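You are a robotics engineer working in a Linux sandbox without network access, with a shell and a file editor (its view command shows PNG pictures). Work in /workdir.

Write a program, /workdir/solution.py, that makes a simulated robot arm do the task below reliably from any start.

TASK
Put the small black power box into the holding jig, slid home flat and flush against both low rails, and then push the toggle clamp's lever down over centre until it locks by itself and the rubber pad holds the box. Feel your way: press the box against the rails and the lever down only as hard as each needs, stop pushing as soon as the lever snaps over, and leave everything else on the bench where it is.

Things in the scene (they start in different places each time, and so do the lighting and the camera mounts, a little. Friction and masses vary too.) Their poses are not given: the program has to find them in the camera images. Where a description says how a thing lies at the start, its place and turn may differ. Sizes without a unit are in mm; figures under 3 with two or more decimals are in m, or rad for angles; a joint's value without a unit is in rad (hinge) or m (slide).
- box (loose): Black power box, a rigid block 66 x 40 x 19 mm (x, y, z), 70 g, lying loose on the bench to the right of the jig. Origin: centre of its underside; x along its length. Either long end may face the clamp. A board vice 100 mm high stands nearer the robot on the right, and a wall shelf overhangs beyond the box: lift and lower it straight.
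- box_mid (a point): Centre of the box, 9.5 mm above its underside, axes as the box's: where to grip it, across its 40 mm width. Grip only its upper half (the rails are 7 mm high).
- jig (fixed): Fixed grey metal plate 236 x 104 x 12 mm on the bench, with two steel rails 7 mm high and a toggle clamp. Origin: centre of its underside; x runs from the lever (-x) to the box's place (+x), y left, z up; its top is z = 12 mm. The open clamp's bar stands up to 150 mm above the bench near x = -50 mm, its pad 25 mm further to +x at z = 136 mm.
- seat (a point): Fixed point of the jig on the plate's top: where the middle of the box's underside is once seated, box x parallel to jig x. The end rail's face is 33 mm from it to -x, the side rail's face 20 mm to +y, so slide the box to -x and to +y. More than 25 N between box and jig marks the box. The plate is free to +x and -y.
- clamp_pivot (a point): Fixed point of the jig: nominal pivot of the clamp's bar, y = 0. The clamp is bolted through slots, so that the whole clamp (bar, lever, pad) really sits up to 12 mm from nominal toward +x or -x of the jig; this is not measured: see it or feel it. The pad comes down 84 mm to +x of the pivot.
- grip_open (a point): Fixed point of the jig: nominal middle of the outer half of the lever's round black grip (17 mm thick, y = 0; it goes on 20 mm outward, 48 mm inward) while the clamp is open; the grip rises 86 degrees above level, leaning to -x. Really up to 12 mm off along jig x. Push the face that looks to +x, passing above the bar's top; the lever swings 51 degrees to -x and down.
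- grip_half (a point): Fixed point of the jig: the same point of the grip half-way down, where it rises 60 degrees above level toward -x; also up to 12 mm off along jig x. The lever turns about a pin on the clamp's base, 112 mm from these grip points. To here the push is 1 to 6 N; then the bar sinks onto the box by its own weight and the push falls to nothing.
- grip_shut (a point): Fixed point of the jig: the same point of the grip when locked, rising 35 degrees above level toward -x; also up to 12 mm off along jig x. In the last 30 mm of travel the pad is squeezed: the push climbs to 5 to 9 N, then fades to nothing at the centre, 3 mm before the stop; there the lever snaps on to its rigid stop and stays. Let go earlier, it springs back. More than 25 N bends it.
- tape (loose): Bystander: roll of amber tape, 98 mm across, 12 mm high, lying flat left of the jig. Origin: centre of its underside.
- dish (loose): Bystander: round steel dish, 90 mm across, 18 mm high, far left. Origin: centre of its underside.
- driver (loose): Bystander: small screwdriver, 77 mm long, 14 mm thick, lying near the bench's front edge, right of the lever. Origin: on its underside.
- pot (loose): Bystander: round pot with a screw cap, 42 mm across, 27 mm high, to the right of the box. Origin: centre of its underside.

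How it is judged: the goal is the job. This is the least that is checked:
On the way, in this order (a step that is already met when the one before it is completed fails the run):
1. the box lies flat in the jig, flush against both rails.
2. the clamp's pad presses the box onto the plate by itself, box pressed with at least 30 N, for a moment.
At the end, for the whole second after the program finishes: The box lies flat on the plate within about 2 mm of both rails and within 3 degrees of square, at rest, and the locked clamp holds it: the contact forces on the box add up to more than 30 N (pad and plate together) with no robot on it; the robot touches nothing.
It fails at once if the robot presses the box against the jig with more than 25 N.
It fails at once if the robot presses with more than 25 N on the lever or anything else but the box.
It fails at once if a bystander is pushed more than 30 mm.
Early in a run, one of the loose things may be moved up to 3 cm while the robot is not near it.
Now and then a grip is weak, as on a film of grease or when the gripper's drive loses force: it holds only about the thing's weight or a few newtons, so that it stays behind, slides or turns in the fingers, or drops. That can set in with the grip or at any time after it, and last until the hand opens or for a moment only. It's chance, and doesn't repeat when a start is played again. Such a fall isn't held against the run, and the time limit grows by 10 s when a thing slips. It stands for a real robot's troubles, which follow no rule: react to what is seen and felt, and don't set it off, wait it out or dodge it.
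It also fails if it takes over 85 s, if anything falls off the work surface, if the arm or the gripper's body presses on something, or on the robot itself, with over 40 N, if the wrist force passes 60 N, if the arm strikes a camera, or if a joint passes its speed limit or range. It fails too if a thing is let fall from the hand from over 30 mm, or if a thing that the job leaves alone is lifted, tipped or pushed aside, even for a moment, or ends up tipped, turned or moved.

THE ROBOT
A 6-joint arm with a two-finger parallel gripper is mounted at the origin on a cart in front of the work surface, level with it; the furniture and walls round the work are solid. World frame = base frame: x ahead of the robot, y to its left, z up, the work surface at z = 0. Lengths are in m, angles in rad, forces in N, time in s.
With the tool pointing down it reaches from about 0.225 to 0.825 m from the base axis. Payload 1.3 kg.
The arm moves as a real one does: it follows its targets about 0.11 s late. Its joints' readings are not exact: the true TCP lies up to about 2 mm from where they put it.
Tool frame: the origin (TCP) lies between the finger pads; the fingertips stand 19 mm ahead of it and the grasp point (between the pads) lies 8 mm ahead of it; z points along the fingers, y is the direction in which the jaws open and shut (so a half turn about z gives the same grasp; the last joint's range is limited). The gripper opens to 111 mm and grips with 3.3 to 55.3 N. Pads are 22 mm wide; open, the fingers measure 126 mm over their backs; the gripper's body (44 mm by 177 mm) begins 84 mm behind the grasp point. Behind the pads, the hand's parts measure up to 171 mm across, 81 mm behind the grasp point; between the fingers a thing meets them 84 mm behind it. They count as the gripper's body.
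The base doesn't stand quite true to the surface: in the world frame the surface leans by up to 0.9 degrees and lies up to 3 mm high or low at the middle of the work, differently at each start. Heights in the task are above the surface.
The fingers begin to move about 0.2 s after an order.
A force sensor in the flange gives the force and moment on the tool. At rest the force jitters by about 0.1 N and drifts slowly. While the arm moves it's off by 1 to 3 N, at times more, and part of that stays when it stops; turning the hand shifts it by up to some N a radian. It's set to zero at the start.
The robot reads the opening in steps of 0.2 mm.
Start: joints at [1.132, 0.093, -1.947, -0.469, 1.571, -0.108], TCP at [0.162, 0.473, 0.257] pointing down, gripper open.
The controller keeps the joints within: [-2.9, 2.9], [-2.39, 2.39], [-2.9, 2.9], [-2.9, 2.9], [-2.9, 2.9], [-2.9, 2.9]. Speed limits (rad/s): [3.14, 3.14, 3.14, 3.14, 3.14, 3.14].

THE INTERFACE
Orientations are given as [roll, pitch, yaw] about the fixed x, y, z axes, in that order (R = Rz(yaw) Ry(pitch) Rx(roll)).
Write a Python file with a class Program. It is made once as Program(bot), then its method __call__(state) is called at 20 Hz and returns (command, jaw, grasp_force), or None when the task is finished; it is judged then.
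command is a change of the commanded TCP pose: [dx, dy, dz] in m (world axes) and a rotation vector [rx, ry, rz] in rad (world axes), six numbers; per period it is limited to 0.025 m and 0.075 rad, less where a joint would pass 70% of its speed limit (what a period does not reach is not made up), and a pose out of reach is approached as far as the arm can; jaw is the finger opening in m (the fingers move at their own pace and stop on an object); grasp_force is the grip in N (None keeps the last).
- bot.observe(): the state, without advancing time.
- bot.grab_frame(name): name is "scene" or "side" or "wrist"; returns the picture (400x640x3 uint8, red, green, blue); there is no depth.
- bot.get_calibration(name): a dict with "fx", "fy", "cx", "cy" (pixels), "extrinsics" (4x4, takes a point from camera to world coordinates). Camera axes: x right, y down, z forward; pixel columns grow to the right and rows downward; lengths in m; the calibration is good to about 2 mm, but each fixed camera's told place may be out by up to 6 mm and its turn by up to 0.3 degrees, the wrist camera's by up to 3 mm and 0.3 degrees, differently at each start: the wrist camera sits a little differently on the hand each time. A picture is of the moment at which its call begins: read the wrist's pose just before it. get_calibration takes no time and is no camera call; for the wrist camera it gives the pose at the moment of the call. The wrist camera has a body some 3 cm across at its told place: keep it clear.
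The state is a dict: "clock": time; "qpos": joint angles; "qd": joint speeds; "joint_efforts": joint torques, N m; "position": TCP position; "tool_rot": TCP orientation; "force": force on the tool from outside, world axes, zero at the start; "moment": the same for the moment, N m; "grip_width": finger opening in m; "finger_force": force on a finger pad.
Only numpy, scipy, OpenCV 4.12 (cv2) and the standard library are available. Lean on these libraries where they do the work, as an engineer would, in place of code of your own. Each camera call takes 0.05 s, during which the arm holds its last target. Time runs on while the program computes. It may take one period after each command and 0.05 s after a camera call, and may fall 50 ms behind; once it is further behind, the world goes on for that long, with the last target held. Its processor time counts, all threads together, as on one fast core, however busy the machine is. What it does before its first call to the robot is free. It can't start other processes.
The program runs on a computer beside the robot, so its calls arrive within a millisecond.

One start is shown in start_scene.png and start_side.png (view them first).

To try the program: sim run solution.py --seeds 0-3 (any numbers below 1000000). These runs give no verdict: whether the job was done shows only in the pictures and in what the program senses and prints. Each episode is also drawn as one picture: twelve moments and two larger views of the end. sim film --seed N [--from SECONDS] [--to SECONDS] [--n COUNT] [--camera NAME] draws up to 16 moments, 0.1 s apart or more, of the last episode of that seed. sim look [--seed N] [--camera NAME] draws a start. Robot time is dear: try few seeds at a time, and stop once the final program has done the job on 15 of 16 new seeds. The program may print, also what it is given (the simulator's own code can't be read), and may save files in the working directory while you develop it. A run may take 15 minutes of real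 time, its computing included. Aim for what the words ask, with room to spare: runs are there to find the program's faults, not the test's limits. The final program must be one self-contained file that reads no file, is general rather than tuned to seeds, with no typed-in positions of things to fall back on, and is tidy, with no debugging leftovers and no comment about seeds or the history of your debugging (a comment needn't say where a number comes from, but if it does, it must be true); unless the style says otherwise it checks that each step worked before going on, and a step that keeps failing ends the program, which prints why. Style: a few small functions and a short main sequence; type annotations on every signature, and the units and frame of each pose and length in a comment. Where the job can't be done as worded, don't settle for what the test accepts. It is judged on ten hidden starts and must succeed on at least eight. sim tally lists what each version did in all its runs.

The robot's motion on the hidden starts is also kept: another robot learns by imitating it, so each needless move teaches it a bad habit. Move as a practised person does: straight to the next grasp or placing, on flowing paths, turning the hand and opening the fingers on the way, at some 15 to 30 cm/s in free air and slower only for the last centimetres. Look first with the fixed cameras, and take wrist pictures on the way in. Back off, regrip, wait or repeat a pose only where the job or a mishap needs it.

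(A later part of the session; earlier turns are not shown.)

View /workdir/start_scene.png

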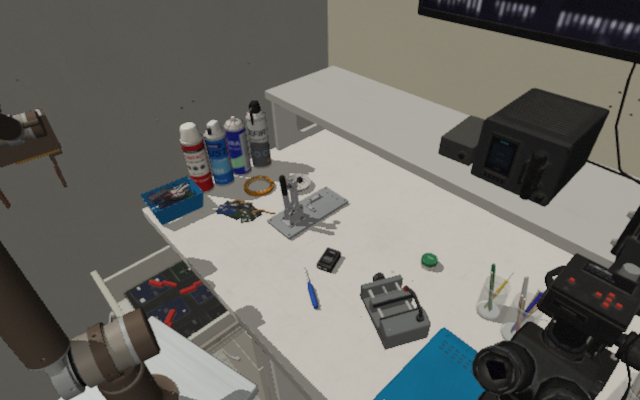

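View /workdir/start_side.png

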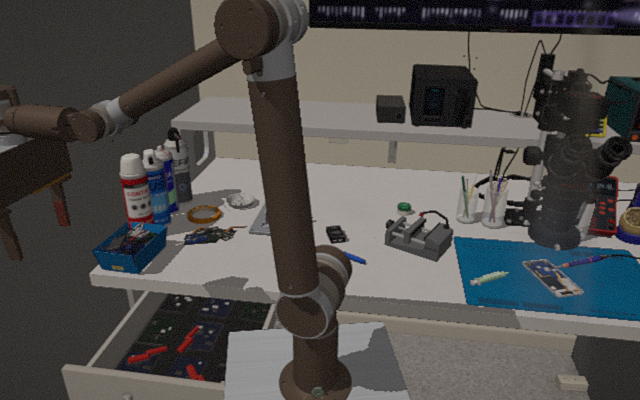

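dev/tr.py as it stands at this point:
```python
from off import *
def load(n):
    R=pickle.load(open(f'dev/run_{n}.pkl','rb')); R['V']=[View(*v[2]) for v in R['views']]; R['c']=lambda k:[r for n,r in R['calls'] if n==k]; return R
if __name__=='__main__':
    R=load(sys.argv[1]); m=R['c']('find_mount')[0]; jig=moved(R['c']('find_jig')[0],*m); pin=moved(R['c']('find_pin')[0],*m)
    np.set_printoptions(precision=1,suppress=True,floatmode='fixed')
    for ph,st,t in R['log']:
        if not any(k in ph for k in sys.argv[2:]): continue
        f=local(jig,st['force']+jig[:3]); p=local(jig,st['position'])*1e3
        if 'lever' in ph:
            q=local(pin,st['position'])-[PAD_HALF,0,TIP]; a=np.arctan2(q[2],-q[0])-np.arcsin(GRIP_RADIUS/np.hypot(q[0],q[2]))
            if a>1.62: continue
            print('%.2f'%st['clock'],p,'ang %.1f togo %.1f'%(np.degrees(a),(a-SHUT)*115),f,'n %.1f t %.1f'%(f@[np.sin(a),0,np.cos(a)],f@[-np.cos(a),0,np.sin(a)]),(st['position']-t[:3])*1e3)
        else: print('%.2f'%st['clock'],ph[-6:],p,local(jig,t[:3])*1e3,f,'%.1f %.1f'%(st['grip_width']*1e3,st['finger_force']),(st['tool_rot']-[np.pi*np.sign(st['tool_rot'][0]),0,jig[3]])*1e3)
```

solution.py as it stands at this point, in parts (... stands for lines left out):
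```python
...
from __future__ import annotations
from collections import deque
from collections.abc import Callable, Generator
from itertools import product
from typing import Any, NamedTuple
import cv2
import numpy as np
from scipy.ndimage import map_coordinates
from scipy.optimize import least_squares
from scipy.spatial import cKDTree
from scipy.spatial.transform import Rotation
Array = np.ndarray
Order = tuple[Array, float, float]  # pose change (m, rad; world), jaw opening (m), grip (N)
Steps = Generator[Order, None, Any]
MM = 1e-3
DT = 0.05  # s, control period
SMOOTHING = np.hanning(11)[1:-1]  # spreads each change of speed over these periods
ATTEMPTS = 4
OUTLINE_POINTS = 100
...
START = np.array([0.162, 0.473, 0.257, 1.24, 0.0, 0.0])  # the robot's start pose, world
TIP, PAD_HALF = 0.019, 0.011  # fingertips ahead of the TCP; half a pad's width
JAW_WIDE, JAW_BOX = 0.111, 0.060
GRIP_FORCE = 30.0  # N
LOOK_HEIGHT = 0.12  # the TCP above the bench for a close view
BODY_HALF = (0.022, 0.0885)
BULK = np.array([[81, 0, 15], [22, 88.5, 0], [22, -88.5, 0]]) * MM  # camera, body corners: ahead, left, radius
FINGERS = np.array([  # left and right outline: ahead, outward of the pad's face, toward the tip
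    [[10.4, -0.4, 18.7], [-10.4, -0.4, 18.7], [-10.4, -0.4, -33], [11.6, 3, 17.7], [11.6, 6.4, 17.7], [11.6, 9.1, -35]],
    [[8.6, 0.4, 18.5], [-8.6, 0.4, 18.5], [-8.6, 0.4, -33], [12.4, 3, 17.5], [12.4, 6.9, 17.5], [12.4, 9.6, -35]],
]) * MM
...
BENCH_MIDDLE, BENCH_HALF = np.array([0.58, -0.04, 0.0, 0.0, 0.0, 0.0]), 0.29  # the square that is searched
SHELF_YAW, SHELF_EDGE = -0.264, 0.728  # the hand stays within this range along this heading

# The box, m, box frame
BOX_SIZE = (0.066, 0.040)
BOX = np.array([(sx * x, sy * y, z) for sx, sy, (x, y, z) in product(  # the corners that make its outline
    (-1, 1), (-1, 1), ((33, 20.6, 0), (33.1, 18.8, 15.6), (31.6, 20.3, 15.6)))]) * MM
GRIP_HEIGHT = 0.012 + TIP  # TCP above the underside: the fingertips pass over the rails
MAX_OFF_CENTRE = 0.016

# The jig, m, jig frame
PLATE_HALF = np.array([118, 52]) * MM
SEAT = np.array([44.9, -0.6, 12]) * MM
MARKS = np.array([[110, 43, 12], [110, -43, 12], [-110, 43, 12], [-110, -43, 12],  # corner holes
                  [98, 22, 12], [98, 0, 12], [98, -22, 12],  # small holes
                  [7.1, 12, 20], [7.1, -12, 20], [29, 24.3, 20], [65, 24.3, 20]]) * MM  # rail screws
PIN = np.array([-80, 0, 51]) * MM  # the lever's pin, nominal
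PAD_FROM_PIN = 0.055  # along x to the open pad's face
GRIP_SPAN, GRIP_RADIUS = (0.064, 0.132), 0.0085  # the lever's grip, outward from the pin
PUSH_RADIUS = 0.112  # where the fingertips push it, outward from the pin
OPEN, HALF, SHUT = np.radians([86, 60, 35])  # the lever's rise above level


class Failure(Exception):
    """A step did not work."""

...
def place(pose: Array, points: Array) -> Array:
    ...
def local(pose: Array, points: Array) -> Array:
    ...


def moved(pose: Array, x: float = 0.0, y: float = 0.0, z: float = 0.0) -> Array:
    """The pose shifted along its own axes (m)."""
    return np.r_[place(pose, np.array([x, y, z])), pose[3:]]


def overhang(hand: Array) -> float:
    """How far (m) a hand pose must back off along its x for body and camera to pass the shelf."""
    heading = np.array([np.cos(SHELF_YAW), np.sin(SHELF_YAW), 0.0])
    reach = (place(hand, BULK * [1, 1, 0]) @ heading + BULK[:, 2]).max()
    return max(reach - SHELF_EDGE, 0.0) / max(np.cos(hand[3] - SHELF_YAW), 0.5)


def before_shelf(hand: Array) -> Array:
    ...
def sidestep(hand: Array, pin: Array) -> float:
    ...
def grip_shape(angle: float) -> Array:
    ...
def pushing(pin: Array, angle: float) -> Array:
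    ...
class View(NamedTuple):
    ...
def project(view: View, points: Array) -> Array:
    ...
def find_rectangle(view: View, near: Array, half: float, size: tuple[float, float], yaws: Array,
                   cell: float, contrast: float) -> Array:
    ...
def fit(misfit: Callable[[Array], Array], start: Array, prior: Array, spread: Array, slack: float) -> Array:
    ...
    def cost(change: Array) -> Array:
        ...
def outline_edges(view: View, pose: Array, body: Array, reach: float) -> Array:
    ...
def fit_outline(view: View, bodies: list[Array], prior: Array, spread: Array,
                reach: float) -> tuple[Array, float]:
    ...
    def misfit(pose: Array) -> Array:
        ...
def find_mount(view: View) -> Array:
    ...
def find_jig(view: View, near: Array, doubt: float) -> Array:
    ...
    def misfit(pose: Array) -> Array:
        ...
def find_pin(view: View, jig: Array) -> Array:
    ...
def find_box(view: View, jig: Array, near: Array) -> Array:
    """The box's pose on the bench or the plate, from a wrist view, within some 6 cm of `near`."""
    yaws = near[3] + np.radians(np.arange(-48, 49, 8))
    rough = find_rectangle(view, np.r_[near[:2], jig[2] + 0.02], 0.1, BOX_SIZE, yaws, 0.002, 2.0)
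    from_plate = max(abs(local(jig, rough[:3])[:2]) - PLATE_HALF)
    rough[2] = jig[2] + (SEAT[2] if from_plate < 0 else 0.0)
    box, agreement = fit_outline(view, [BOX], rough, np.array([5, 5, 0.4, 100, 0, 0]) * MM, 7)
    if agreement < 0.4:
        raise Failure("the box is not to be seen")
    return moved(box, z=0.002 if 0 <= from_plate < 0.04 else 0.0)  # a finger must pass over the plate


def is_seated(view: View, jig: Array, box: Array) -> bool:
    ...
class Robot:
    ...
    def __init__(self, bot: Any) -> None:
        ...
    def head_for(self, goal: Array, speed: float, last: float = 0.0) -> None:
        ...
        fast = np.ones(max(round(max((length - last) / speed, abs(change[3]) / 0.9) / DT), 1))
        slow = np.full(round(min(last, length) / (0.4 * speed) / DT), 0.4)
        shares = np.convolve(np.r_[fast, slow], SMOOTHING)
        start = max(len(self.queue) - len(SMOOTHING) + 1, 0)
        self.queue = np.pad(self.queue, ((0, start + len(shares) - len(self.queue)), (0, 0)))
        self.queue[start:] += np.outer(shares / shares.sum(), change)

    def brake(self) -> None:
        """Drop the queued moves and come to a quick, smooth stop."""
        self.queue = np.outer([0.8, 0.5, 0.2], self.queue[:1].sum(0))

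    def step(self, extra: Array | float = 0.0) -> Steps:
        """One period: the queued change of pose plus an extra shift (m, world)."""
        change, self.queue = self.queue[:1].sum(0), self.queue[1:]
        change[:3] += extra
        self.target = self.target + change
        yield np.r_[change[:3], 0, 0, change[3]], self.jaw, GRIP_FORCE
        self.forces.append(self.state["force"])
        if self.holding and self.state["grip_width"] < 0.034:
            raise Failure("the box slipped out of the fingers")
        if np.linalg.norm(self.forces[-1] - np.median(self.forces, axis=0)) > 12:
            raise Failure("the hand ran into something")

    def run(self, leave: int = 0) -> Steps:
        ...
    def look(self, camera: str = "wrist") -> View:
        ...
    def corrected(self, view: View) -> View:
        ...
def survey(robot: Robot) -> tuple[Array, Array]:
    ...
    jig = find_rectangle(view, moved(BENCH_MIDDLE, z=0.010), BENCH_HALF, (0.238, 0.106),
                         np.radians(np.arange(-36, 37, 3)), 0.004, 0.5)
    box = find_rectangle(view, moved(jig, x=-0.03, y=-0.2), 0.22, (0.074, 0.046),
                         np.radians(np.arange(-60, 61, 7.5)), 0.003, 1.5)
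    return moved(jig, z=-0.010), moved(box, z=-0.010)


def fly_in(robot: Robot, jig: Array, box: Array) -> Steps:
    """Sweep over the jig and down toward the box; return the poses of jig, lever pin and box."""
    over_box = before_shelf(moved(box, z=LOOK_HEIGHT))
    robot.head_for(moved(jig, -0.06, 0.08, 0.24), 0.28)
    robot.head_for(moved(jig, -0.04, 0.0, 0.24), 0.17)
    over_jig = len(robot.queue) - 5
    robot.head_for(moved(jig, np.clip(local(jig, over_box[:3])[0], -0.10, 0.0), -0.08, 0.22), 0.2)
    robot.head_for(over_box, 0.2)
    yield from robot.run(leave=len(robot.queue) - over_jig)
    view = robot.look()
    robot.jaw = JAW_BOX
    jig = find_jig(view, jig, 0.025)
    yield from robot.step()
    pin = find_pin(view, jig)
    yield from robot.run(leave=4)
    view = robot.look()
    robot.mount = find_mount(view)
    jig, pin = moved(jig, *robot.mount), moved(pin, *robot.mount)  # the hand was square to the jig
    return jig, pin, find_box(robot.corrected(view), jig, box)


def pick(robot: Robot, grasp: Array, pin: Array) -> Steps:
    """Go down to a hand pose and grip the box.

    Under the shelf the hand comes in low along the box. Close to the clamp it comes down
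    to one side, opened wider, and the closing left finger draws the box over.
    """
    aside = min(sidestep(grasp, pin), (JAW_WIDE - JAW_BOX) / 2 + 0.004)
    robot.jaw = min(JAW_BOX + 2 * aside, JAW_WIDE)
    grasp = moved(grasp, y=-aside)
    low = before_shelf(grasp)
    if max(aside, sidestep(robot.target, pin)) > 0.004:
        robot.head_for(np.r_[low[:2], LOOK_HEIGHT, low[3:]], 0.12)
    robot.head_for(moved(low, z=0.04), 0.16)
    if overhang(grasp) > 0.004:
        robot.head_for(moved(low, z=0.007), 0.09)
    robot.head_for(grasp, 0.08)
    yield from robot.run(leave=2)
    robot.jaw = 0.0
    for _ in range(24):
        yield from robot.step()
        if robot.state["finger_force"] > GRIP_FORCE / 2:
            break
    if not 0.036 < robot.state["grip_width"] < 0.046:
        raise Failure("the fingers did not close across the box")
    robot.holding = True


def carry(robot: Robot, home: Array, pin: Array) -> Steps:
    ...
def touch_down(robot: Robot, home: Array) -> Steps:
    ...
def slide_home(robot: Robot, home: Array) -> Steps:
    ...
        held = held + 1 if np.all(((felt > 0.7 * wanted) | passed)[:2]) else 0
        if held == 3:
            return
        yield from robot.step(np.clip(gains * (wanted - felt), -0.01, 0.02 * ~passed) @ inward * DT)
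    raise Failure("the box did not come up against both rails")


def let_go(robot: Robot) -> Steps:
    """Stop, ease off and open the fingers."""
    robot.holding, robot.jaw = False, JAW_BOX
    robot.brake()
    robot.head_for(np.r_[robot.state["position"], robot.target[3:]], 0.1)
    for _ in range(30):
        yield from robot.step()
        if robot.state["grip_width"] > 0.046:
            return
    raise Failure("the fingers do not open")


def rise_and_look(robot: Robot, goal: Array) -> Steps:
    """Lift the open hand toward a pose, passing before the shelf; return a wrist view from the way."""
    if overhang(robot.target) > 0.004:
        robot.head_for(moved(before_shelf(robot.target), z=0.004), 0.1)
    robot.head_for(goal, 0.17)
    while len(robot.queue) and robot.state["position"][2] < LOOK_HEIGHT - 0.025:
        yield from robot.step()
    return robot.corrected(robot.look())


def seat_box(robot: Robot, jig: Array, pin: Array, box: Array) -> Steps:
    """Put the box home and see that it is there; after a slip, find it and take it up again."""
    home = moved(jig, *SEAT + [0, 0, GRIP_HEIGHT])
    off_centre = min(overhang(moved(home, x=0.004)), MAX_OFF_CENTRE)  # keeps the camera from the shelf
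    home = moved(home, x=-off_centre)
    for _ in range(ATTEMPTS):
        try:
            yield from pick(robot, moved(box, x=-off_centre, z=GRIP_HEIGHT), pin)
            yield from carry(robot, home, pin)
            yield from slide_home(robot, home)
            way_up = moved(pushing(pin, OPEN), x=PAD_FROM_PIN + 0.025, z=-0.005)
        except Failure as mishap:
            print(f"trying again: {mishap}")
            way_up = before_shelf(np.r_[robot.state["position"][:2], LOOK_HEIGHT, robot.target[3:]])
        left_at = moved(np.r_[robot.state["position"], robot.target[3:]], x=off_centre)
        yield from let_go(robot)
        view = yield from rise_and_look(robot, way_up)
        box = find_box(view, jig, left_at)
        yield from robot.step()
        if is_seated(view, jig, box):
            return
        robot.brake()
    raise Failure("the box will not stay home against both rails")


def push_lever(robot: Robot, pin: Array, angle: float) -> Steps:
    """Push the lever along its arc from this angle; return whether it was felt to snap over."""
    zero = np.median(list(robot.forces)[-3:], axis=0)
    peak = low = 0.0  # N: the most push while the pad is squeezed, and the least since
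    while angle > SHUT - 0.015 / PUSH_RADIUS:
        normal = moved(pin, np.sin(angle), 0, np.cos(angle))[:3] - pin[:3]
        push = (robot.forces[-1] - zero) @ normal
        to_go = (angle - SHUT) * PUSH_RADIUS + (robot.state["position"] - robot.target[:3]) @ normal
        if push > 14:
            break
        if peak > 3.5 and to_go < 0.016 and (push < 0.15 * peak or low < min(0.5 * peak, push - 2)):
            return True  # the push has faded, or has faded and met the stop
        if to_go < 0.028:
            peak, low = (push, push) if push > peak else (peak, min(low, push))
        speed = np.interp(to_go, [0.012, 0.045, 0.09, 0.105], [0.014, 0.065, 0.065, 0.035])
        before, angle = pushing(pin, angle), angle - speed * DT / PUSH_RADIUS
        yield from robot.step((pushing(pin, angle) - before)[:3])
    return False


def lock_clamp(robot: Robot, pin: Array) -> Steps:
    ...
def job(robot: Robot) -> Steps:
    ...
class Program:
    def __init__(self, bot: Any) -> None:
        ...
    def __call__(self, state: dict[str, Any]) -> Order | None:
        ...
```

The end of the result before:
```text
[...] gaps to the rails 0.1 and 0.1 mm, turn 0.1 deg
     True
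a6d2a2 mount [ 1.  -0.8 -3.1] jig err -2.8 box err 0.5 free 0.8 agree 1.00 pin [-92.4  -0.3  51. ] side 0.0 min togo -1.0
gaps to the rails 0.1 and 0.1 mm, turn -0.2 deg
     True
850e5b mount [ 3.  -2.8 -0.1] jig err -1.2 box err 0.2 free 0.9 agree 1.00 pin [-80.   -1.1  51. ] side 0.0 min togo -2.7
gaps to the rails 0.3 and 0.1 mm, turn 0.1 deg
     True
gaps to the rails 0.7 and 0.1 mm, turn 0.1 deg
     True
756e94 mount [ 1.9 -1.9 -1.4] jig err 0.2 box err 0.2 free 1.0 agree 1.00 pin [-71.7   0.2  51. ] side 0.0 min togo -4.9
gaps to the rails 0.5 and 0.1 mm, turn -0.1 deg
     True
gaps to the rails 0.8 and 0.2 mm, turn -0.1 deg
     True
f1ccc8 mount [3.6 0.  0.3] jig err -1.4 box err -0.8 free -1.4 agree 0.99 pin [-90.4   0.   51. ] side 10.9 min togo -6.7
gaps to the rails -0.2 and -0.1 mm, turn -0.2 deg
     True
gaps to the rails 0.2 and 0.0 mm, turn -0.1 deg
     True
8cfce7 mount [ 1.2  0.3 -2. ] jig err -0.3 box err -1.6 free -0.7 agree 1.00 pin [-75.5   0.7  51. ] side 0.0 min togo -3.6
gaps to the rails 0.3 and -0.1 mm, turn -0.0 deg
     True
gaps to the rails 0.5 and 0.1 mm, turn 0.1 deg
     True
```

```bash
cd /workdir; sed -i 's/np.array(\[5, 5, 0.4, 100, 0, 0\])/np.array([5, 5, 0.7, 100, 0, 0])/; s/SHUT - 0.015 \/ PUSH_RADIUS/SHUT - 0.02 \/ PUSH_RADIUS/; s/to_go < 0.016 and/to_go < 0.02 and/' solution.py; cat solution.py dev/hook.py > dev/t.py; sim run dev/t.py --seeds 11-16 | grep -v "find_jig\|survey"
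```

```text
seed 11: ran (17.25 s)
  peaks (forces smoothed over 0.04 s; joint_speed as a share of its limit): {'wrist_N': 7.12, 'joint_speed': 0.22}
  printed:
    0.00 fly_in [0.1642 0.4701 0.2497]
       find_pin [ 0.4902  0.0585  0.0473 -0.2843  0.0001  0.    ] 74 ms
       find_mount [ 0.0036  0.     -0.0001] 48 ms
       find_box [ 0.4761 -0.0424 -0.0044 -0.0642  0.      0.    ] 72 ms
    3.60 seat_box/pick [ 0.478  -0.0664  0.1444]
    5.50 seat_box/carry [ 0.4763 -0.052   0.0273]
    7.80 seat_box/slide_home/touch_down [0.6256 0.0122 0.0508]
    8.55 seat_box/slide_home [0.6284 0.0123 0.0402]
    9.80 seat_box/let_go [0.6247 0.0231 0.0414]
    10.10 seat_box/rise_and_look [0.6235 0.0279 0.0403]
       find_box [ 0.6235  0.0213  0.0098 -0.2878  0.      0.    ] 79 ms
    10.75 seat_box [0.6065 0.0251 0.1002]
    gaps to the rails -0.2 and -0.1 mm, turn -0.1 deg
    10.85 lock_clamp [0.6034 0.0246 0.1153]
    11.80 lock_clamp/push_lever [0.5131 0.0495 0.1791]
    14.95 lock_clamp [0.4169 0.0802 0.1324]
    done: the box is home and the clamp is locked
    15.95  [0.4569 0.0678 0.1712]
    saved f1ccc8
seed 12: ran (15.55 s)
  peaks (forces smoothed over 0.04 s; joint_speed as a share of its limit): {'wrist_N': 7.01, 'joint_speed': 0.2}
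  printed:
    0.00 fly_in [0.1638 0.4681 0.2473]
       find_pin [ 0.5078  0.0522  0.0542 -0.1953 -0.0006  0.    ] 50 ms
       find_mount [ 0.0002 -0.0011 -0.0038] 28 ms
       find_box [ 0.5812 -0.0904  0.0016 -0.4643  0.      0.    ] 40 ms
    3.70 seat_box/pick [ 0.5944 -0.0954  0.1409]
    5.25 seat_box/carry [ 0.5818 -0.0905  0.0333]
    6.90 seat_box/slide_home/touch_down [0.6383 0.0179 0.054 ]
    7.45 seat_box/slide_home [0.6411 0.0176 0.0453]
    8.35 seat_box/let_go [0.637  0.0253 0.0454]
    8.65 seat_box/rise_and_look [0.6359 0.03   0.0445]
       find_box [ 0.6368  0.0246  0.0133 -0.1959  0.      0.    ] 88 ms
    9.25 seat_box [0.6226 0.0294 0.0958]
    gaps to the rails -0.3 and 0.2 mm, turn -0.1 deg
    9.35 lock_clamp [0.62   0.0292 0.1108]
    10.35 lock_clamp/push_lever [0.5274 0.0447 0.1824]
    13.30 lock_clamp [0.4281 0.0667 0.1374]
    done: the box is home and the clamp is locked
    14.25  [0.4701 0.0581 0.1739]
    saved 1486a9
seed 13: ran (19.25 s)
  peaks (forces smoothed over 0.04 s; joint_speed as a share of its limit): {'wrist_N': 7.52, 'joint_speed': 0.2}
  printed:
    0.00 fly_in [0.1597 0.4692 0.2528]
       find_pin [ 0.5115  0.0237  0.0533 -0.1439  0.0009  0.0001] 58 ms
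       find_mount [ 0.0012  0.0006 -0.002 ] 28 ms
       find_box [ 0.5551 -0.1399  0.0012 -0.1018  0.      0.    ] 52 ms
    3.70 seat_box/pick [ 0.5653 -0.1056  0.1425]
    5.30 seat_box/carry [ 0.5559 -0.1395  0.033 ]
    trying again: the box slipped out of the fingers
    5.75 seat_box/let_go [ 0.5532 -0.1392  0.041 ]
    6.30 seat_box/rise_and_look [ 0.5556 -0.1401  0.046 ]
       find_box [ 0.5543 -0.1402  0.0014 -0.0994  0.      0.    ] 44 ms
    6.95 seat_box [ 0.5502 -0.1382  0.0957]
    7.05 seat_box/pick [ 0.5511 -0.1385  0.1071]
    8.55 seat_box/carry [ 0.5551 -0.1397  0.0331]
    10.55 seat_box/slide_home/touch_down [ 0.6505 -0.0021  0.0546]
    11.25 seat_box/slide_home [ 0.6533 -0.0013  0.045 ]
    12.35 seat_box/let_go [0.6486 0.0056 0.0459]
    12.65 seat_box/rise_and_look [0.6471 0.01   0.0444]
       find_box [ 0.6484  0.0043  0.0134 -0.1452  0.      0.    ] 66 ms
    13.25 seat_box [0.6321 0.007  0.0962]
    gaps to the rails 0.5 and 0.0 mm, turn -0.0 deg
    13.35 lock_clamp [0.6289 0.0076 0.1113]
    14.35 lock_clamp/push_lever [0.5328 0.0207 0.1832]
    17.00 lock_clamp [0.4355 0.0347 0.1412]
    done: the box is home and the clamp is locked
    17.95  [0.4754 0.0299 0.1761]
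    saved 6a65d1
seed 14: ran (17.45 s)
  peaks (forces smoothed over 0.04 s; joint_speed as a share of its limit): {'wrist_N': 9.0, 'joint_speed': 0.29}
  printed:
    0.00 fly_in [0.1642 0.4699 0.2557]
       find_pin [ 0.5149 -0.0295  0.0522  0.2138 -0.0003 -0.0001] 52 ms
       find_mount [ 0.0025 -0.0002 -0.0022] 32 ms
       find_box [ 0.6768 -0.1382  0.0009  0.3061  0.      0.    ] 56 ms
    3.75 seat_box/pick [ 0.6304 -0.1287  0.139 ]
    5.85 seat_box/carry [ 0.6772 -0.138   0.0324]
    8.60 seat_box/slide_home/touch_down [ 0.6431 -0.0124  0.0537]
    9.30 seat_box/slide_home [ 0.6456 -0.0074  0.0434]
    10.05 seat_box/let_go [ 0.6395 -0.0037  0.0441]
    10.35 seat_box/rise_and_look [0.637  0.0001 0.0418]
       find_box [ 0.6392 -0.0044  0.0124  0.2142  0.      0.    ] 76 ms
    10.95 seat_box [ 0.6282 -0.0068  0.0952]
    gaps to the rails -0.1 and 0.0 mm, turn 0.0 deg
    11.05 lock_clamp [ 0.626  -0.0101  0.1103]
    12.05 lock_clamp/push_lever [ 0.537  -0.0261  0.1822]
    15.15 lock_clamp [ 0.4392 -0.0458  0.1364]
    done: the box is home and the clamp is locked
    16.15  [ 0.4802 -0.0373  0.1746]
    saved 906780
seed 15: ran (17.9 s)
  peaks (forces smoothed over 0.04 s; joint_speed as a share of its limit): {'wrist_N': 7.08, 'joint_speed': 0.34}
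  printed:
    0.00 fly_in [0.1613 0.4711 0.2558]
       find_pin [ 0.5135 -0.0288  0.0517 -0.2738  0.0007  0.0001] 52 ms
       find_mount [ 0.0008 -0.0036 -0.0035] 36 ms
       find_box [ 0.5509 -0.1924 -0.0043  0.2279  0.      0.    ] 64 ms
    4.00 seat_box/pick [ 0.5365 -0.2027  0.1412]
    5.65 seat_box/carry [ 0.5517 -0.1919  0.0275]
    7.65 seat_box/slide_home/touch_down [ 0.6351 -0.0712  0.0521]
    8.75 seat_box/slide_home [ 0.6369 -0.0687  0.0365]
    10.75 seat_box/let_go [ 0.6262 -0.0591  0.0371]
    11.05 seat_box/rise_and_look [ 0.6259 -0.0545  0.0363]
       find_box [ 0.6336 -0.0624  0.0101 -0.2763  0.      0.    ] 68 ms
    11.70 seat_box [ 0.6161 -0.0559  0.0987]
    gaps to the rails -0.0 and 0.2 mm, turn 0.0 deg
    11.80 lock_clamp [ 0.6138 -0.0558  0.1132]
    12.75 lock_clamp/push_lever [ 0.533  -0.039   0.1805]
    15.65 lock_clamp [ 0.436  -0.0114  0.1362]
    done: the box is home and the clamp is locked
    16.60  [ 0.4764 -0.0214  0.1711]
    saved 833ba7
seed 16: ran (16.2 s)
  peaks (forces smoothed over 0.04 s; joint_speed as a share of its limit): {'wrist_N': 8.66, 'joint_speed': 0.23}
  printed:
    0.00 fly_in [0.1602 0.469  0.2528]
       find_pin [ 0.5112 -0.0668  0.0563 -0.0934  0.0003 -0.0002] 56 ms
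       find_mount [ 0.0027 -0.0014 -0.0031] 47 ms
       find_box [ 0.6487 -0.2063  0.0041 -0.1401  0.      0.    ] 68 ms
    3.95 seat_box/pick [ 0.6057 -0.1796  0.1429]
    5.85 seat_box/carry [ 0.6428 -0.2053  0.0356]
    8.05 seat_box/slide_home/touch_down [ 0.6332 -0.0889  0.058 ]
    8.55 seat_box/slide_home [ 0.6355 -0.0868  0.0492]
    9.30 seat_box/let_go [ 0.6319 -0.0798  0.0489]
    9.60 seat_box/rise_and_look [ 0.6297 -0.0753  0.0465]
       find_box [ 0.6376 -0.0813  0.0156 -0.093   0.      0.    ] 60 ms
    10.20 seat_box [ 0.623  -0.0791  0.0997]
    gaps to the rails 0.2 and -0.0 mm, turn 0.0 deg
    10.30 lock_clamp [ 0.6212 -0.079   0.1144]
    11.30 lock_clamp/push_lever [ 0.5341 -0.0706  0.1855]
    13.95 lock_clamp [ 0.4354 -0.0608  0.1423]
    done: the box is home and the clamp is locked
    14.90  [ 0.4761 -0.0652  0.1787]
    saved cef63d
seed 11 drawn, picture: /workdir/pics/film_39_11.png
seed 12 drawn, picture: /workdir/pics/film_39_12.png
seed 13 drawn, picture: /workdir/pics/film_39_13.png
seed 14 drawn, picture: /workdir/pics/film_39_14.png
seed 15 drawn, picture: /workdir/pics/film_39_15.png
seed 16 drawn, picture: /workdir/pics/film_39_16.png
6 run
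```

View /workdir/pics/film_39_15.png

```bash
cd /workdir; python3 dev/tr.py 833ba7 slide | awk 'NR%2'; python3 dev/tr.py 906780 lever lock | awk '$1>14.3 && $1<15.6'; python3 dev/tr.py 6a65d1 pick carry let_go | awk '$1>4.9 && $1<6.4'; sim tally | tail -5
```

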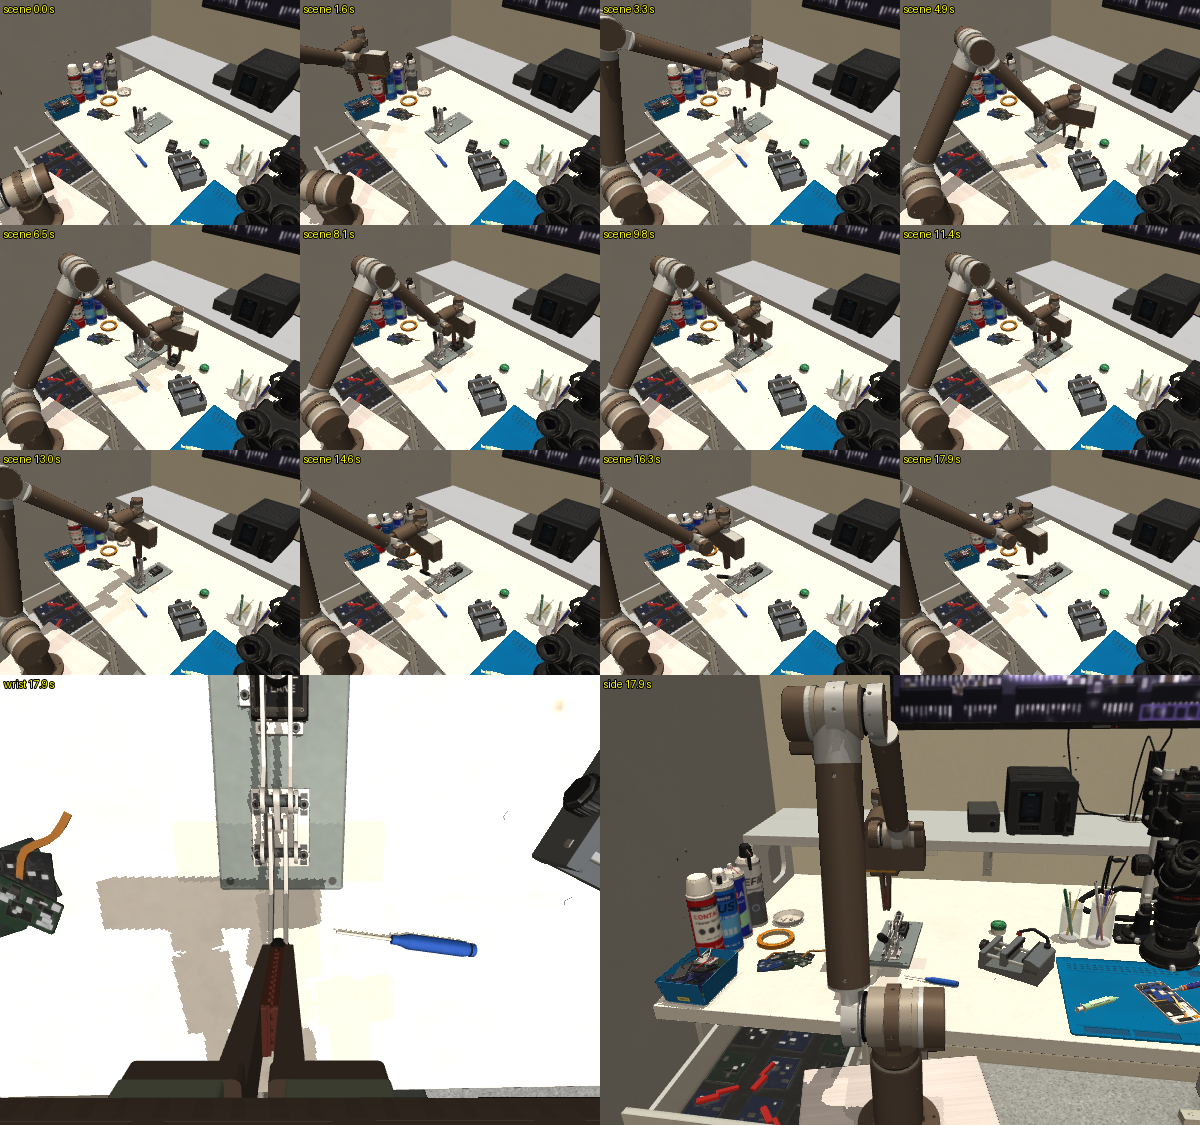

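```text
7.65 h_down [49.1 -7.3 55.0] [48.9 -4.7 52.8] [ 1.5 -2.5 -0.2] 40.8 7.7 [ 2.0 -0.3  0.7]
7.75 h_down [49.3 -5.1 54.3] [48.9 -4.6 50.3] [ 1.7 -2.4 -0.0] 40.8 7.7 [ 1.1 -0.1 -0.3]
7.85 h_down [48.5 -4.7 51.3] [48.9 -4.6 47.8] [ 2.3 -3.1  0.1] 40.8 7.7 [ 0.4  4.1 -0.8]
7.95 h_down [49.4 -4.7 49.5] [48.9 -4.6 45.5] [ 1.8 -2.8 -0.2] 40.8 7.7 [ 0.3  1.2 -0.7]
8.05 h_down [49.8 -4.6 47.3] [48.9 -4.6 43.9] [ 1.3 -2.4 -0.1] 40.8 7.7 [ 0.3  0.3 -0.7]
8.15 h_down [50.3 -4.6 45.8] [48.9 -4.6 42.7] [ 1.5 -2.4  0.1] 40.8 7.7 [ 0.3 -1.3 -0.6]
8.25 h_down [50.5 -4.5 44.6] [48.9 -4.6 41.7] [ 1.5 -2.5  0.3] 40.8 7.7 [ 0.3 -2.1 -0.6]
8.35 h_down [51.1 -4.5 44.3] [48.9 -4.6 40.7] [ 1.2 -2.4  1.3] 40.8 7.7 [ 0.3 -4.2 -0.5]
8.45 h_down [51.4 -4.5 43.7] [48.9 -4.6 39.7] [ 1.6 -2.8  1.7] 40.8 7.7 [ 0.3 -5.3 -0.5]
8.55 h_down [51.5 -4.5 42.6] [48.9 -4.6 38.7] [ 2.0 -2.8  1.6] 40.8 7.7 [ 0.4 -5.3 -0.5]
8.65 h_down [50.8 -4.5 41.0] [48.9 -4.6 37.7] [ 1.7 -2.2  1.4] 40.8 7.7 [ 0.7 -3.6 -0.6]
8.75 e_home [50.2 -4.4 39.4] [48.5 -3.8 37.3] [ 0.8 -2.8  3.9] 40.8 9.6 [ 1.0 -2.2 -0.5]
8.85 e_home [50.5 -4.4 39.5] [47.8 -2.1 37.6] [ 2.0 -2.7  3.2] 40.8 7.8 [ 0.5 -4.2 -0.0]
8.95 e_home [50.1 -3.4 39.4] [47.0 -0.4 38.5] [ 1.7 -2.8  4.3] 40.8 8.0 [ 0.5 -4.6 -0.3]
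9.05 e_home [49.6 -1.9 39.5] [46.3  1.2 40.0] [ 1.9 -3.1  6.5] 40.8 8.0 [ 0.7 -4.7 -0.9]
9.15 e_home [49.1 -0.1 39.5] [45.7  2.9 41.4] [ 2.1 -2.9  7.0] 41.0 7.8 [ 0.9 -4.8 -0.6]
9.25 e_home [48.6  1.4 39.5] [45.0  4.5 42.3] [ 2.0 -2.6  7.4] 41.0 7.6 [ 0.8 -4.4 -1.0]
9.35 e_home [47.6  1.5 39.5] [44.4  5.9 42.8] [ 2.6 -3.2  5.7] 41.0 7.4 [-1.5 -2.4 -3.8]
9.45 e_home [46.9  1.3 39.5] [43.7  7.6 43.2] [ 1.9 -2.6  5.5] 40.8 7.6 [ 1.0 -0.4 -7.9]
9.55 e_home [46.2  1.3 39.5] [43.1  9.2 43.6] [ 2.4 -3.4  5.0] 40.8 7.6 [ -1.5   0.3 -11.2]
9.65 e_home [44.9  1.6 39.8] [42.4 10.7 43.8] [ 2.3 -2.9  3.9] 40.8 7.3 [-11.6   1.8  -8.8]
9.75 e_home [43.2  1.9 40.0] [41.8 11.3 43.7] [ 2.5 -6.0  2.2] 40.8 7.4 [-17.8   4.1  -2.4]
9.85 e_home [42.0  2.0 40.1] [41.2 11.0 43.3] [ 2.7 -7.5  0.8] 40.8 7.4 [-20.7   5.5  -2.4]
9.95 e_home [41.1  2.0 40.2] [40.7 10.2 42.9] [ 2.6 -8.2  0.5] 40.8 7.6 [-20.6   6.5  -2.3]
10.05 e_home [40.3  2.0 40.1] [40.1  9.6 42.6] [ 2.9 -8.0  1.4] 40.8 7.8 [-20.3   7.4  -2.4]
10.15 e_home [39.8  2.0 40.1] [39.5  8.8 42.4] [ 2.3 -8.3  1.8] 40.8 7.7 [-20.0   7.1  -2.4]
10.25 e_home [39.2  2.0 40.1] [38.9  8.1 42.2] [ 2.5 -8.1  2.2] 40.8 7.7 [-19.7   6.6  -1.7]
10.35 e_home [38.6  2.0 40.1] [38.3  7.5 42.0] [ 2.6 -8.0  1.7] 40.8 7.7 [-19.5   6.1  -1.7]
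10.45 e_home [38.0  2.0 40.1] [37.7  6.8 41.8] [ 2.6 -8.1  2.0] 40.8 7.7 [-19.2   5.7  -1.8]
10.55 e_home [37.4  2.0 40.0] [37.1  6.2 41.7] [ 2.3 -7.8  2.4] 40.8 7.7 [-18.9   5.3  -1.7]
10.65 e_home [37.3  2.0 40.1] [36.8  5.7 41.3] [ 5.0 -7.5  0.2] 40.8 30.0 [-18.7   3.7  -1.9]
14.35 [-148.2    0.8  149.5] ang 40.4 togo 10.8 [ 5.3 -0.6  4.3] n 6.7 t -1.3 [4.4 1.3 6.1]
14.40 [-148.7    0.8  149.1] ang 40.1 togo 10.2 [ 5.4 -0.7  3.8] n 6.4 t -1.7 [4.4 1.3 6.2]
14.45 [-149.3    0.8  148.7] ang 39.7 togo 9.5 [ 5.2 -0.6  3.9] n 6.3 t -1.5 [4.3 1.3 6.3]
14.50 [-149.8    0.8  148.3] ang 39.4 togo 8.8 [ 5.1 -0.4  3.5] n 5.9 t -1.7 [4.2 1.3 6.5]
14.55 [-150.3    0.8  147.8] ang 39.0 togo 8.1 [ 4.9 -0.8  3.0] n 5.4 t -1.9 [4.2 1.3 6.5]
14.60 [-150.9    0.8  147.4] ang 38.7 togo 7.4 [ 5.0 -0.8  2.7] n 5.2 t -2.2 [4.0 1.2 6.6]
14.65 [-151.5    0.9  146.9] ang 38.3 togo 6.6 [ 5.1 -1.3  2.8] n 5.3 t -2.2 [3.9 1.2 6.7]
14.70 [-152.1    0.9  146.3] ang 37.9 togo 5.8 [ 5.0 -1.4  2.6] n 5.1 t -2.3 [3.7 1.2 6.7]
14.75 [-152.8    0.9  145.8] ang 37.5 togo 4.9 [ 5.0 -1.3  1.8] n 4.5 t -2.9 [3.4 1.2 6.7]
14.80 [-153.5    0.9  145.2] ang 37.0 togo 4.0 [ 4.8 -1.1  0.8] n 3.5 t -3.4 [3.1 1.1 6.6]
14.85 [-154.4    1.0  144.3] ang 36.4 togo 2.8 [ 4.7 -1.1  1.2] n 3.8 t -3.0 [2.7 1.1 6.3]
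14.90 [-155.7    1.0  142.8] ang 35.4 togo 0.8 [ 3.1 -0.5  0.8] n 2.4 t -2.1 [1.8 0.9 5.4]
14.95 [-157.9    1.1  140.4] ang 33.8 togo -2.4 [0.1 0.5 1.1] n 0.9 t 0.5 [0.1 0.6 3.6]
15.00 [-159.6    1.2  138.2] ang 32.4 togo -5.3 [-0.5  0.6  1.4] n 0.9 t 1.1 [-1.2  0.5  1.9]
15.05 [-159.1    1.1  138.1] ang 32.4 togo -5.1 [-0.3  0.3  2.0] n 1.5 t 1.3 [-0.3  0.5  2.4]
15.10 [-159.0    1.0  137.7] ang 32.3 togo -5.4 [-0.5  0.4  2.6] n 2.0 t 1.8 [0.3 0.5 2.5]
15.15 _clamp [-158.8    0.9  137.4] [-159.3    0.5  135.2] [-0.2  0.8  3.8] 0.4 1.3 [ 0.8 -0.8  0.0]
15.20 _clamp [-158.7    0.8  137.1] [-159.0    0.5  135.5] [-1.2  1.4  4.7] 0.4 1.7 [ 0.5 -1.8  0.1]
15.25 _clamp [-158.5    0.8  136.9] [-158.2    0.5  136.3] [-1.1  1.2  5.2] 0.4 1.8 [-0.0 -2.2  0.2]
15.30 _clamp [-158.5    0.8  136.8] [-156.7    0.5  137.7] [-0.8  1.2  5.4] 0.4 1.9 [-0.1 -2.0  0.5]
15.35 _clamp [-158.5    0.8  136.8] [-154.6    0.5  139.7] [-1.1  0.9  5.3] 0.4 1.9 [-0.1 -2.1  0.4]
15.40 _clamp [-158.5    0.9  136.7] [-151.8    0.5  142.4] [-0.6  0.9  5.3] 0.4 2.1 [ 0.4 -1.3  0.5]
15.45 _clamp [-158.4    0.8  136.7] [-148.6    0.5  145.5] [-1.4  1.3  4.7] 0.4 1.6 [ 2.1  2.8 -0.8]
15.50 _clamp [-157.9    0.7  136.9] [-145.1    0.5  148.9] [-0.0  0.3  0.8] 0.4 0.3 [ 4.2  8.5 -2.3]
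15.55 _clamp [-156.3    0.5  138.1] [-141.5    0.5  152.3] [-0.9  0.1 -0.7] 0.4 0.0 [ 5.4 12.9 -3.7]
4.95 x/pick [ -25.5 -155.5   33.9] [ -25.8 -156.2   32.0] [ 2.4  2.8 -0.1] 60.0 0.0 [ 1.7  0.4 43.0]
5.00 x/pick [ -25.4 -155.5   33.1] [ -25.8 -156.2   32.0] [2.3 3.0 0.1] 60.0 0.0 [ 1.4  0.0 43.1]
5.05 x/pick [ -25.3 -155.6   32.8] [ -25.8 -156.2   32.0] [2.4 2.8 0.4] 60.0 0.0 [ 1.0 -0.3 43.1]
5.10 x/pick [ -25.2 -155.7   32.7] [ -25.8 -156.2   32.0] [2.5 2.9 0.4] 60.0 0.0 [ 0.7 -0.6 43.1]
5.15 x/pick [ -25.1 -155.6   32.7] [ -25.8 -156.2   32.0] [2.6 3.0 0.4] 56.6 0.0 [ 0.5 -0.8 43.1]
5.20 x/pick [ -25.2 -155.7   32.7] [ -25.8 -156.2   32.0] [2.5 3.1 0.3] 50.1 0.0 [ 0.4 -0.7 43.2]
5.25 x/pick [ -25.2 -155.7   32.7] [ -25.8 -156.2   32.0] [2.2 3.2 0.2] 42.8 0.0 [ 0.4 -0.7 43.0]
5.30 /carry [ -25.2 -155.8   32.7] [ -25.8 -156.2   32.1] [2.4 3.2 0.4] 40.4 30.0 [ 1.0 -0.9 42.7]
5.35 /carry [ -25.1 -155.8   32.7] [ -25.8 -156.2   32.5] [2.3 3.0 0.5] 40.4 30.0 [ 1.5 -1.0 42.5]
5.40 /carry [ -25.1 -155.8   32.8] [ -25.8 -156.2   33.4] [2.1 3.0 0.8] 40.4 30.0 [ 1.8 -1.2 42.3]
5.45 /carry [ -25.1 -155.8   32.8] [ -25.8 -156.2   35.2] [2.2 3.2 0.5] 40.4 30.0 [ 2.1 -1.2 42.2]
5.50 /carry [ -25.1 -155.9   32.7] [ -25.8 -156.2   37.8] [2.4 2.9 0.5] 40.8 7.1 [ 2.2 -1.2 42.1]
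5.55 /carry [ -25.3 -155.9   32.7] [ -25.8 -156.2   41.2] [2.7 2.9 0.8] 41.0 1.9 [ 2.3 -0.2 42.1]
5.60 /carry [ -26.6 -155.9   32.1] [ -25.8 -156.2   44.8] [ 2.7  3.1 -0.1] 41.0 1.5 [ 2.9  5.5 42.0]
5.65 /carry [ -27.8 -155.8   33.2] [ -25.7 -156.1   48.2] [ 1.9  3.1 -1.5] 41.0 1.4 [ 3.5 10.0 41.9]
5.70 /carry [ -27.7 -155.8   36.8] [ -25.1 -155.7   50.8] [ 2.6  3.1 -0.7] 40.8 1.3 [ 3.2  8.9 41.9]
5.75 let_go [ -27.9 -155.8   40.8] [ -23.8 -154.8   52.1] [ 2.9  2.5 -0.6] 26.5 0.0 [ 2.4  8.1 42.0]
5.80 let_go [ -28.3 -155.7   43.9] [ -23.2 -154.4   52.6] [1.8 3.3 0.0] 11.1 0.0 [ 2.6  8.9 41.9]
5.85 let_go [ -27.6 -155.8   46.7] [ -23.3 -154.3   52.1] [2.4 3.8 0.2] 3.8 0.0 [ 2.5  8.1 39.7]
5.90 let_go [ -26.1 -156.2   49.2] [ -23.9 -154.5   50.5] [1.7 3.2 0.8] 1.4 0.0 [ 1.7  5.6 37.5]
5.95 let_go [ -24.9 -156.5   50.6] [ -24.8 -154.8   48.3] [2.2 3.0 0.9] 0.4 0.0 [ 0.9  3.1 36.0]
6.00 let_go [ -24.9 -156.5   50.6] [ -25.8 -155.1   45.9] [2.5 3.3 0.4] 3.8 0.0 [ 1.0  3.2 35.8]
6.05 let_go [ -25.1 -156.4   50.2] [ -26.6 -155.4   43.7] [ 2.1  3.1 -0.3] 10.3 0.0 [ 1.1  3.7 35.8]
6.10 let_go [ -23.3 -156.8   51.7] [ -27.3 -155.6   42.1] [2.3 3.3 0.1] 17.8 0.0 [-0.8 -4.4 35.7]
6.15 let_go [ -21.4 -157.2   53.0] [ -27.7 -155.7   41.2] [3.3 3.1 1.3] 25.5 0.0 [ -3.0 -13.6  37.2]
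6.20 let_go [ -22.4 -157.0   50.8] [ -27.8 -155.8   40.8] [2.6 3.5 0.9] 33.3 0.0 [ -2.7 -12.4  38.4]
6.25 let_go [ -24.4 -156.5   47.6] [ -27.9 -155.8   40.8] [ 2.4  3.0 -0.0] 41.2 0.0 [-1.5 -7.5 39.3]
version 3, dev/probe.py: 1 runs, on seeds 3; peak wrist force 9 N, highest fall 0 mm, largest shift of a thing to be left alone 0 mm
version 4, dev/t.py: 2 runs, on seeds 3-4; peak wrist force 9 N, highest fall 0 mm, largest shift of a thing to be left alone 0 mm
version 5, dev/t.py: 4 runs, on seeds 8-11; peak wrist force 10 N, highest fall 0 mm, largest shift of a thing to be left alone 0 mm
version 6, dev/t.py: 6 runs, on seeds 11-16; peak wrist force 9 N, highest fall 0 mm, largest shift of a thing to be left alone 0 mm
The program as it stands hasn't run.
```

```bash
cd /workdir; sed -n '1,6p' dev/p.py > dev/ed.py; cat dev/ed.py; cat > dev/p2.py <<'E'
exec(open('dev/ed.py').read())
rep("PIN = np.array([-80, 0, 51])","PIN = np.array([-80, 0, 47])")
rep("GRIP_SPAN, GRIP_RADIUS = (0.064, 0.132), 0.0085  # the lever's grip, outward from the pin","GRIP_SPAN, GRIP_RADIUS = (0.068, 0.136), 0.0085  # the lever's grip as it shows, outward from the pin")
rep("PUSH_RADIUS = 0.112","PUSH_RADIUS = 0.114")
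rep("push < 0.15 * peak or low < min(0.5 * peak, push - 2)","push < 0.3 * peak or low < min(0.5 * peak, push - 1.5)")
between("def let_go(","def rise_and_look",'''def let_go(robot: Robot) -> Steps:
    """Stop and open the fingers; unless they are empty, ease off and wait until they have parted."""
    robot.holding, robot.jaw = False, JAW_BOX
    robot.brake()
    if robot.state["grip_width"] < GRIP_WIDTHS[0]:
        return
    robot.head_for(robot.here(), 0.1)
    for _ in range(30):
        yield from robot.step()
        if robot.state["grip_width"] > GRIP_WIDTHS[1]:
            return
    raise Failure("the fingers do not open")


''')
between("def rise_and_look","def seat_box",'''def rise(robot: Robot, goal: Array) -> Steps:
    """Lift the open hand toward a pose, passing before the shelf, until the box is in view."""
    if overhang(robot.target) > 0.004:
        robot.head_for(moved(before_shelf(robot.target), z=0.004), 0.1)
    robot.head_for(goal, 0.17)
    while len(robot.queue) and robot.state["position"][2] < LOOK_HEIGHT - 0.025:
        yield from robot.step()


''')
rep('''        left_at = moved(np.r_[robot.state["position"], robot.target[3:]], x=off_centre)
''','''        left_at = moved(robot.here(), x=off_centre)
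''')
rep('''before_shelf(np.r_[robot.state["position"][:2], LOOK_HEIGHT, robot.target[3:]])''','''before_shelf(at_height(robot.here(), LOOK_HEIGHT))''')
rep("np.r_[low[:2], LOOK_HEIGHT, low[3:]]","at_height(low, LOOK_HEIGHT)")
rep('''        view = yield from rise_and_look(robot, way_up)
        box = find_box(view, jig, left_at)
''','''        yield from rise(robot, way_up)
        view, box = yield from spot(robot, lambda view: find_box(view, jig, left_at))
''')
rep('''def overhang(''','''def at_height(pose: Array, z: float) -> Array:
    """The pose raised or lowered to a height (m, world)."""
    return np.r_[pose[:2], z, pose[3:]]


def overhang(''')
rep('''    def brake(''','''    def here(self) -> Array:
        """The hand's measured position with its commanded yaw."""
        return np.r_[self.state["position"], self.target[3:]]

    def brake(''')
rep("0.036 < robot.state[\"grip_width\"] < 0.046","GRIP_WIDTHS[0] < robot.state[\"grip_width\"] < GRIP_WIDTHS[1]")
rep('self.state["grip_width"] < 0.034','self.state["grip_width"] < GRIP_WIDTHS[0]')
rep("MAX_OFF_CENTRE = 0.016\n","GRIP_WIDTHS = (0.035, 0.046)  # openings at which it is between the pads\nMAX_OFF_CENTRE = 0.016  # along x, from its middle to the grip\n")
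between("def fly_in(","def pick(",'''def spot(robot: Robot, find: Callable[[View], Any]) -> Steps:
    """Take a wrist view and find something in it, looking again from higher up if need be; return both."""
    for shift in (0.02, -0.04, 0.02):  # m, to the hand's left
        view = robot.look()
        try:
            return view, find(view)
        except Failure as miss:
            print(f"looking again: {miss}")
            failure = miss
        robot.brake()
        robot.head_for(at_height(robot.target, min(robot.target[2] + 0.04, 0.26)), 0.15)
        robot.head_for(before_shelf(moved(robot.planned(), y=shift)), 0.15)
        yield from robot.run()
    raise failure


def fly_in(robot: Robot, jig: Array, box: Array) -> Steps:
    """Sweep over the jig and down toward the box (rough poses); return those of jig, lever pin and box."""
    def find_clamp(view: View) -> tuple[Array, Array]:
        found = find_jig(view, jig, 0.025)
        return found, find_pin(view, found)

    def find_box_and_mount(view: View) -> Array:
        robot.mount = find_mount(view)
        return find_box(remounted(view, robot.mount), moved(jig, *robot.mount), box)

    over_box = before_shelf(moved(box, z=LOOK_HEIGHT))
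    robot.head_for(moved(jig, -0.06, 0.08, 0.24), 0.28)
    robot.head_for(moved(jig, -0.04, 0.0, 0.24), 0.17)
    yield from robot.run(leave=len(SMOOTHING) - 1)
    raise NotImplementedError
''')
E
grep -n "def fly_in" -A22 solution.py
```

```text
s=open('solution.py').read()
def rep(a,b):
    global s
    assert s.count(a)==1,(a,s.count(a)); s=s.replace(a,b)
def between(a,b,t):
    global s
350:def fly_in(robot: Robot, jig: Array, box: Array) -> Steps:
351-    """Sweep over the jig and down toward the box; return the poses of jig, lever pin and box."""
352-    over_box = before_shelf(moved(box, z=LOOK_HEIGHT))
353-    robot.head_for(moved(jig, -0.06, 0.08, 0.24), 0.28)
354-    robot.head_for(moved(jig, -0.04, 0.0, 0.24), 0.17)
355-    over_jig = len(robot.queue) - 5
356-    robot.head_for(moved(jig, np.clip(local(jig, over_box[:3])[0], -0.10, 0.0), -0.08, 0.22), 0.2)
357-    robot.head_for(over_box, 0.2)
358-    yield from robot.run(leave=len(robot.queue) - over_jig)
359-    view = robot.look()
360-    robot.jaw = JAW_BOX
361-    jig = find_jig(view, jig, 0.025)
362-    yield from robot.step()
363-    pin = find_pin(view, jig)
364-    yield from robot.run(leave=4)
365-    view = robot.look()
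366-    robot.mount = find_mount(view)
367-    jig, pin = moved(jig, *robot.mount), moved(pin, *robot.mount)  # the hand was square to the jig
368-    return jig, pin, find_box(robot.corrected(view), jig, box)
369-
370-
371-def pick(robot: Robot, grasp: Array, pin: Array) -> Steps:
372-    """Go down to a hand pose and grip the box.
```

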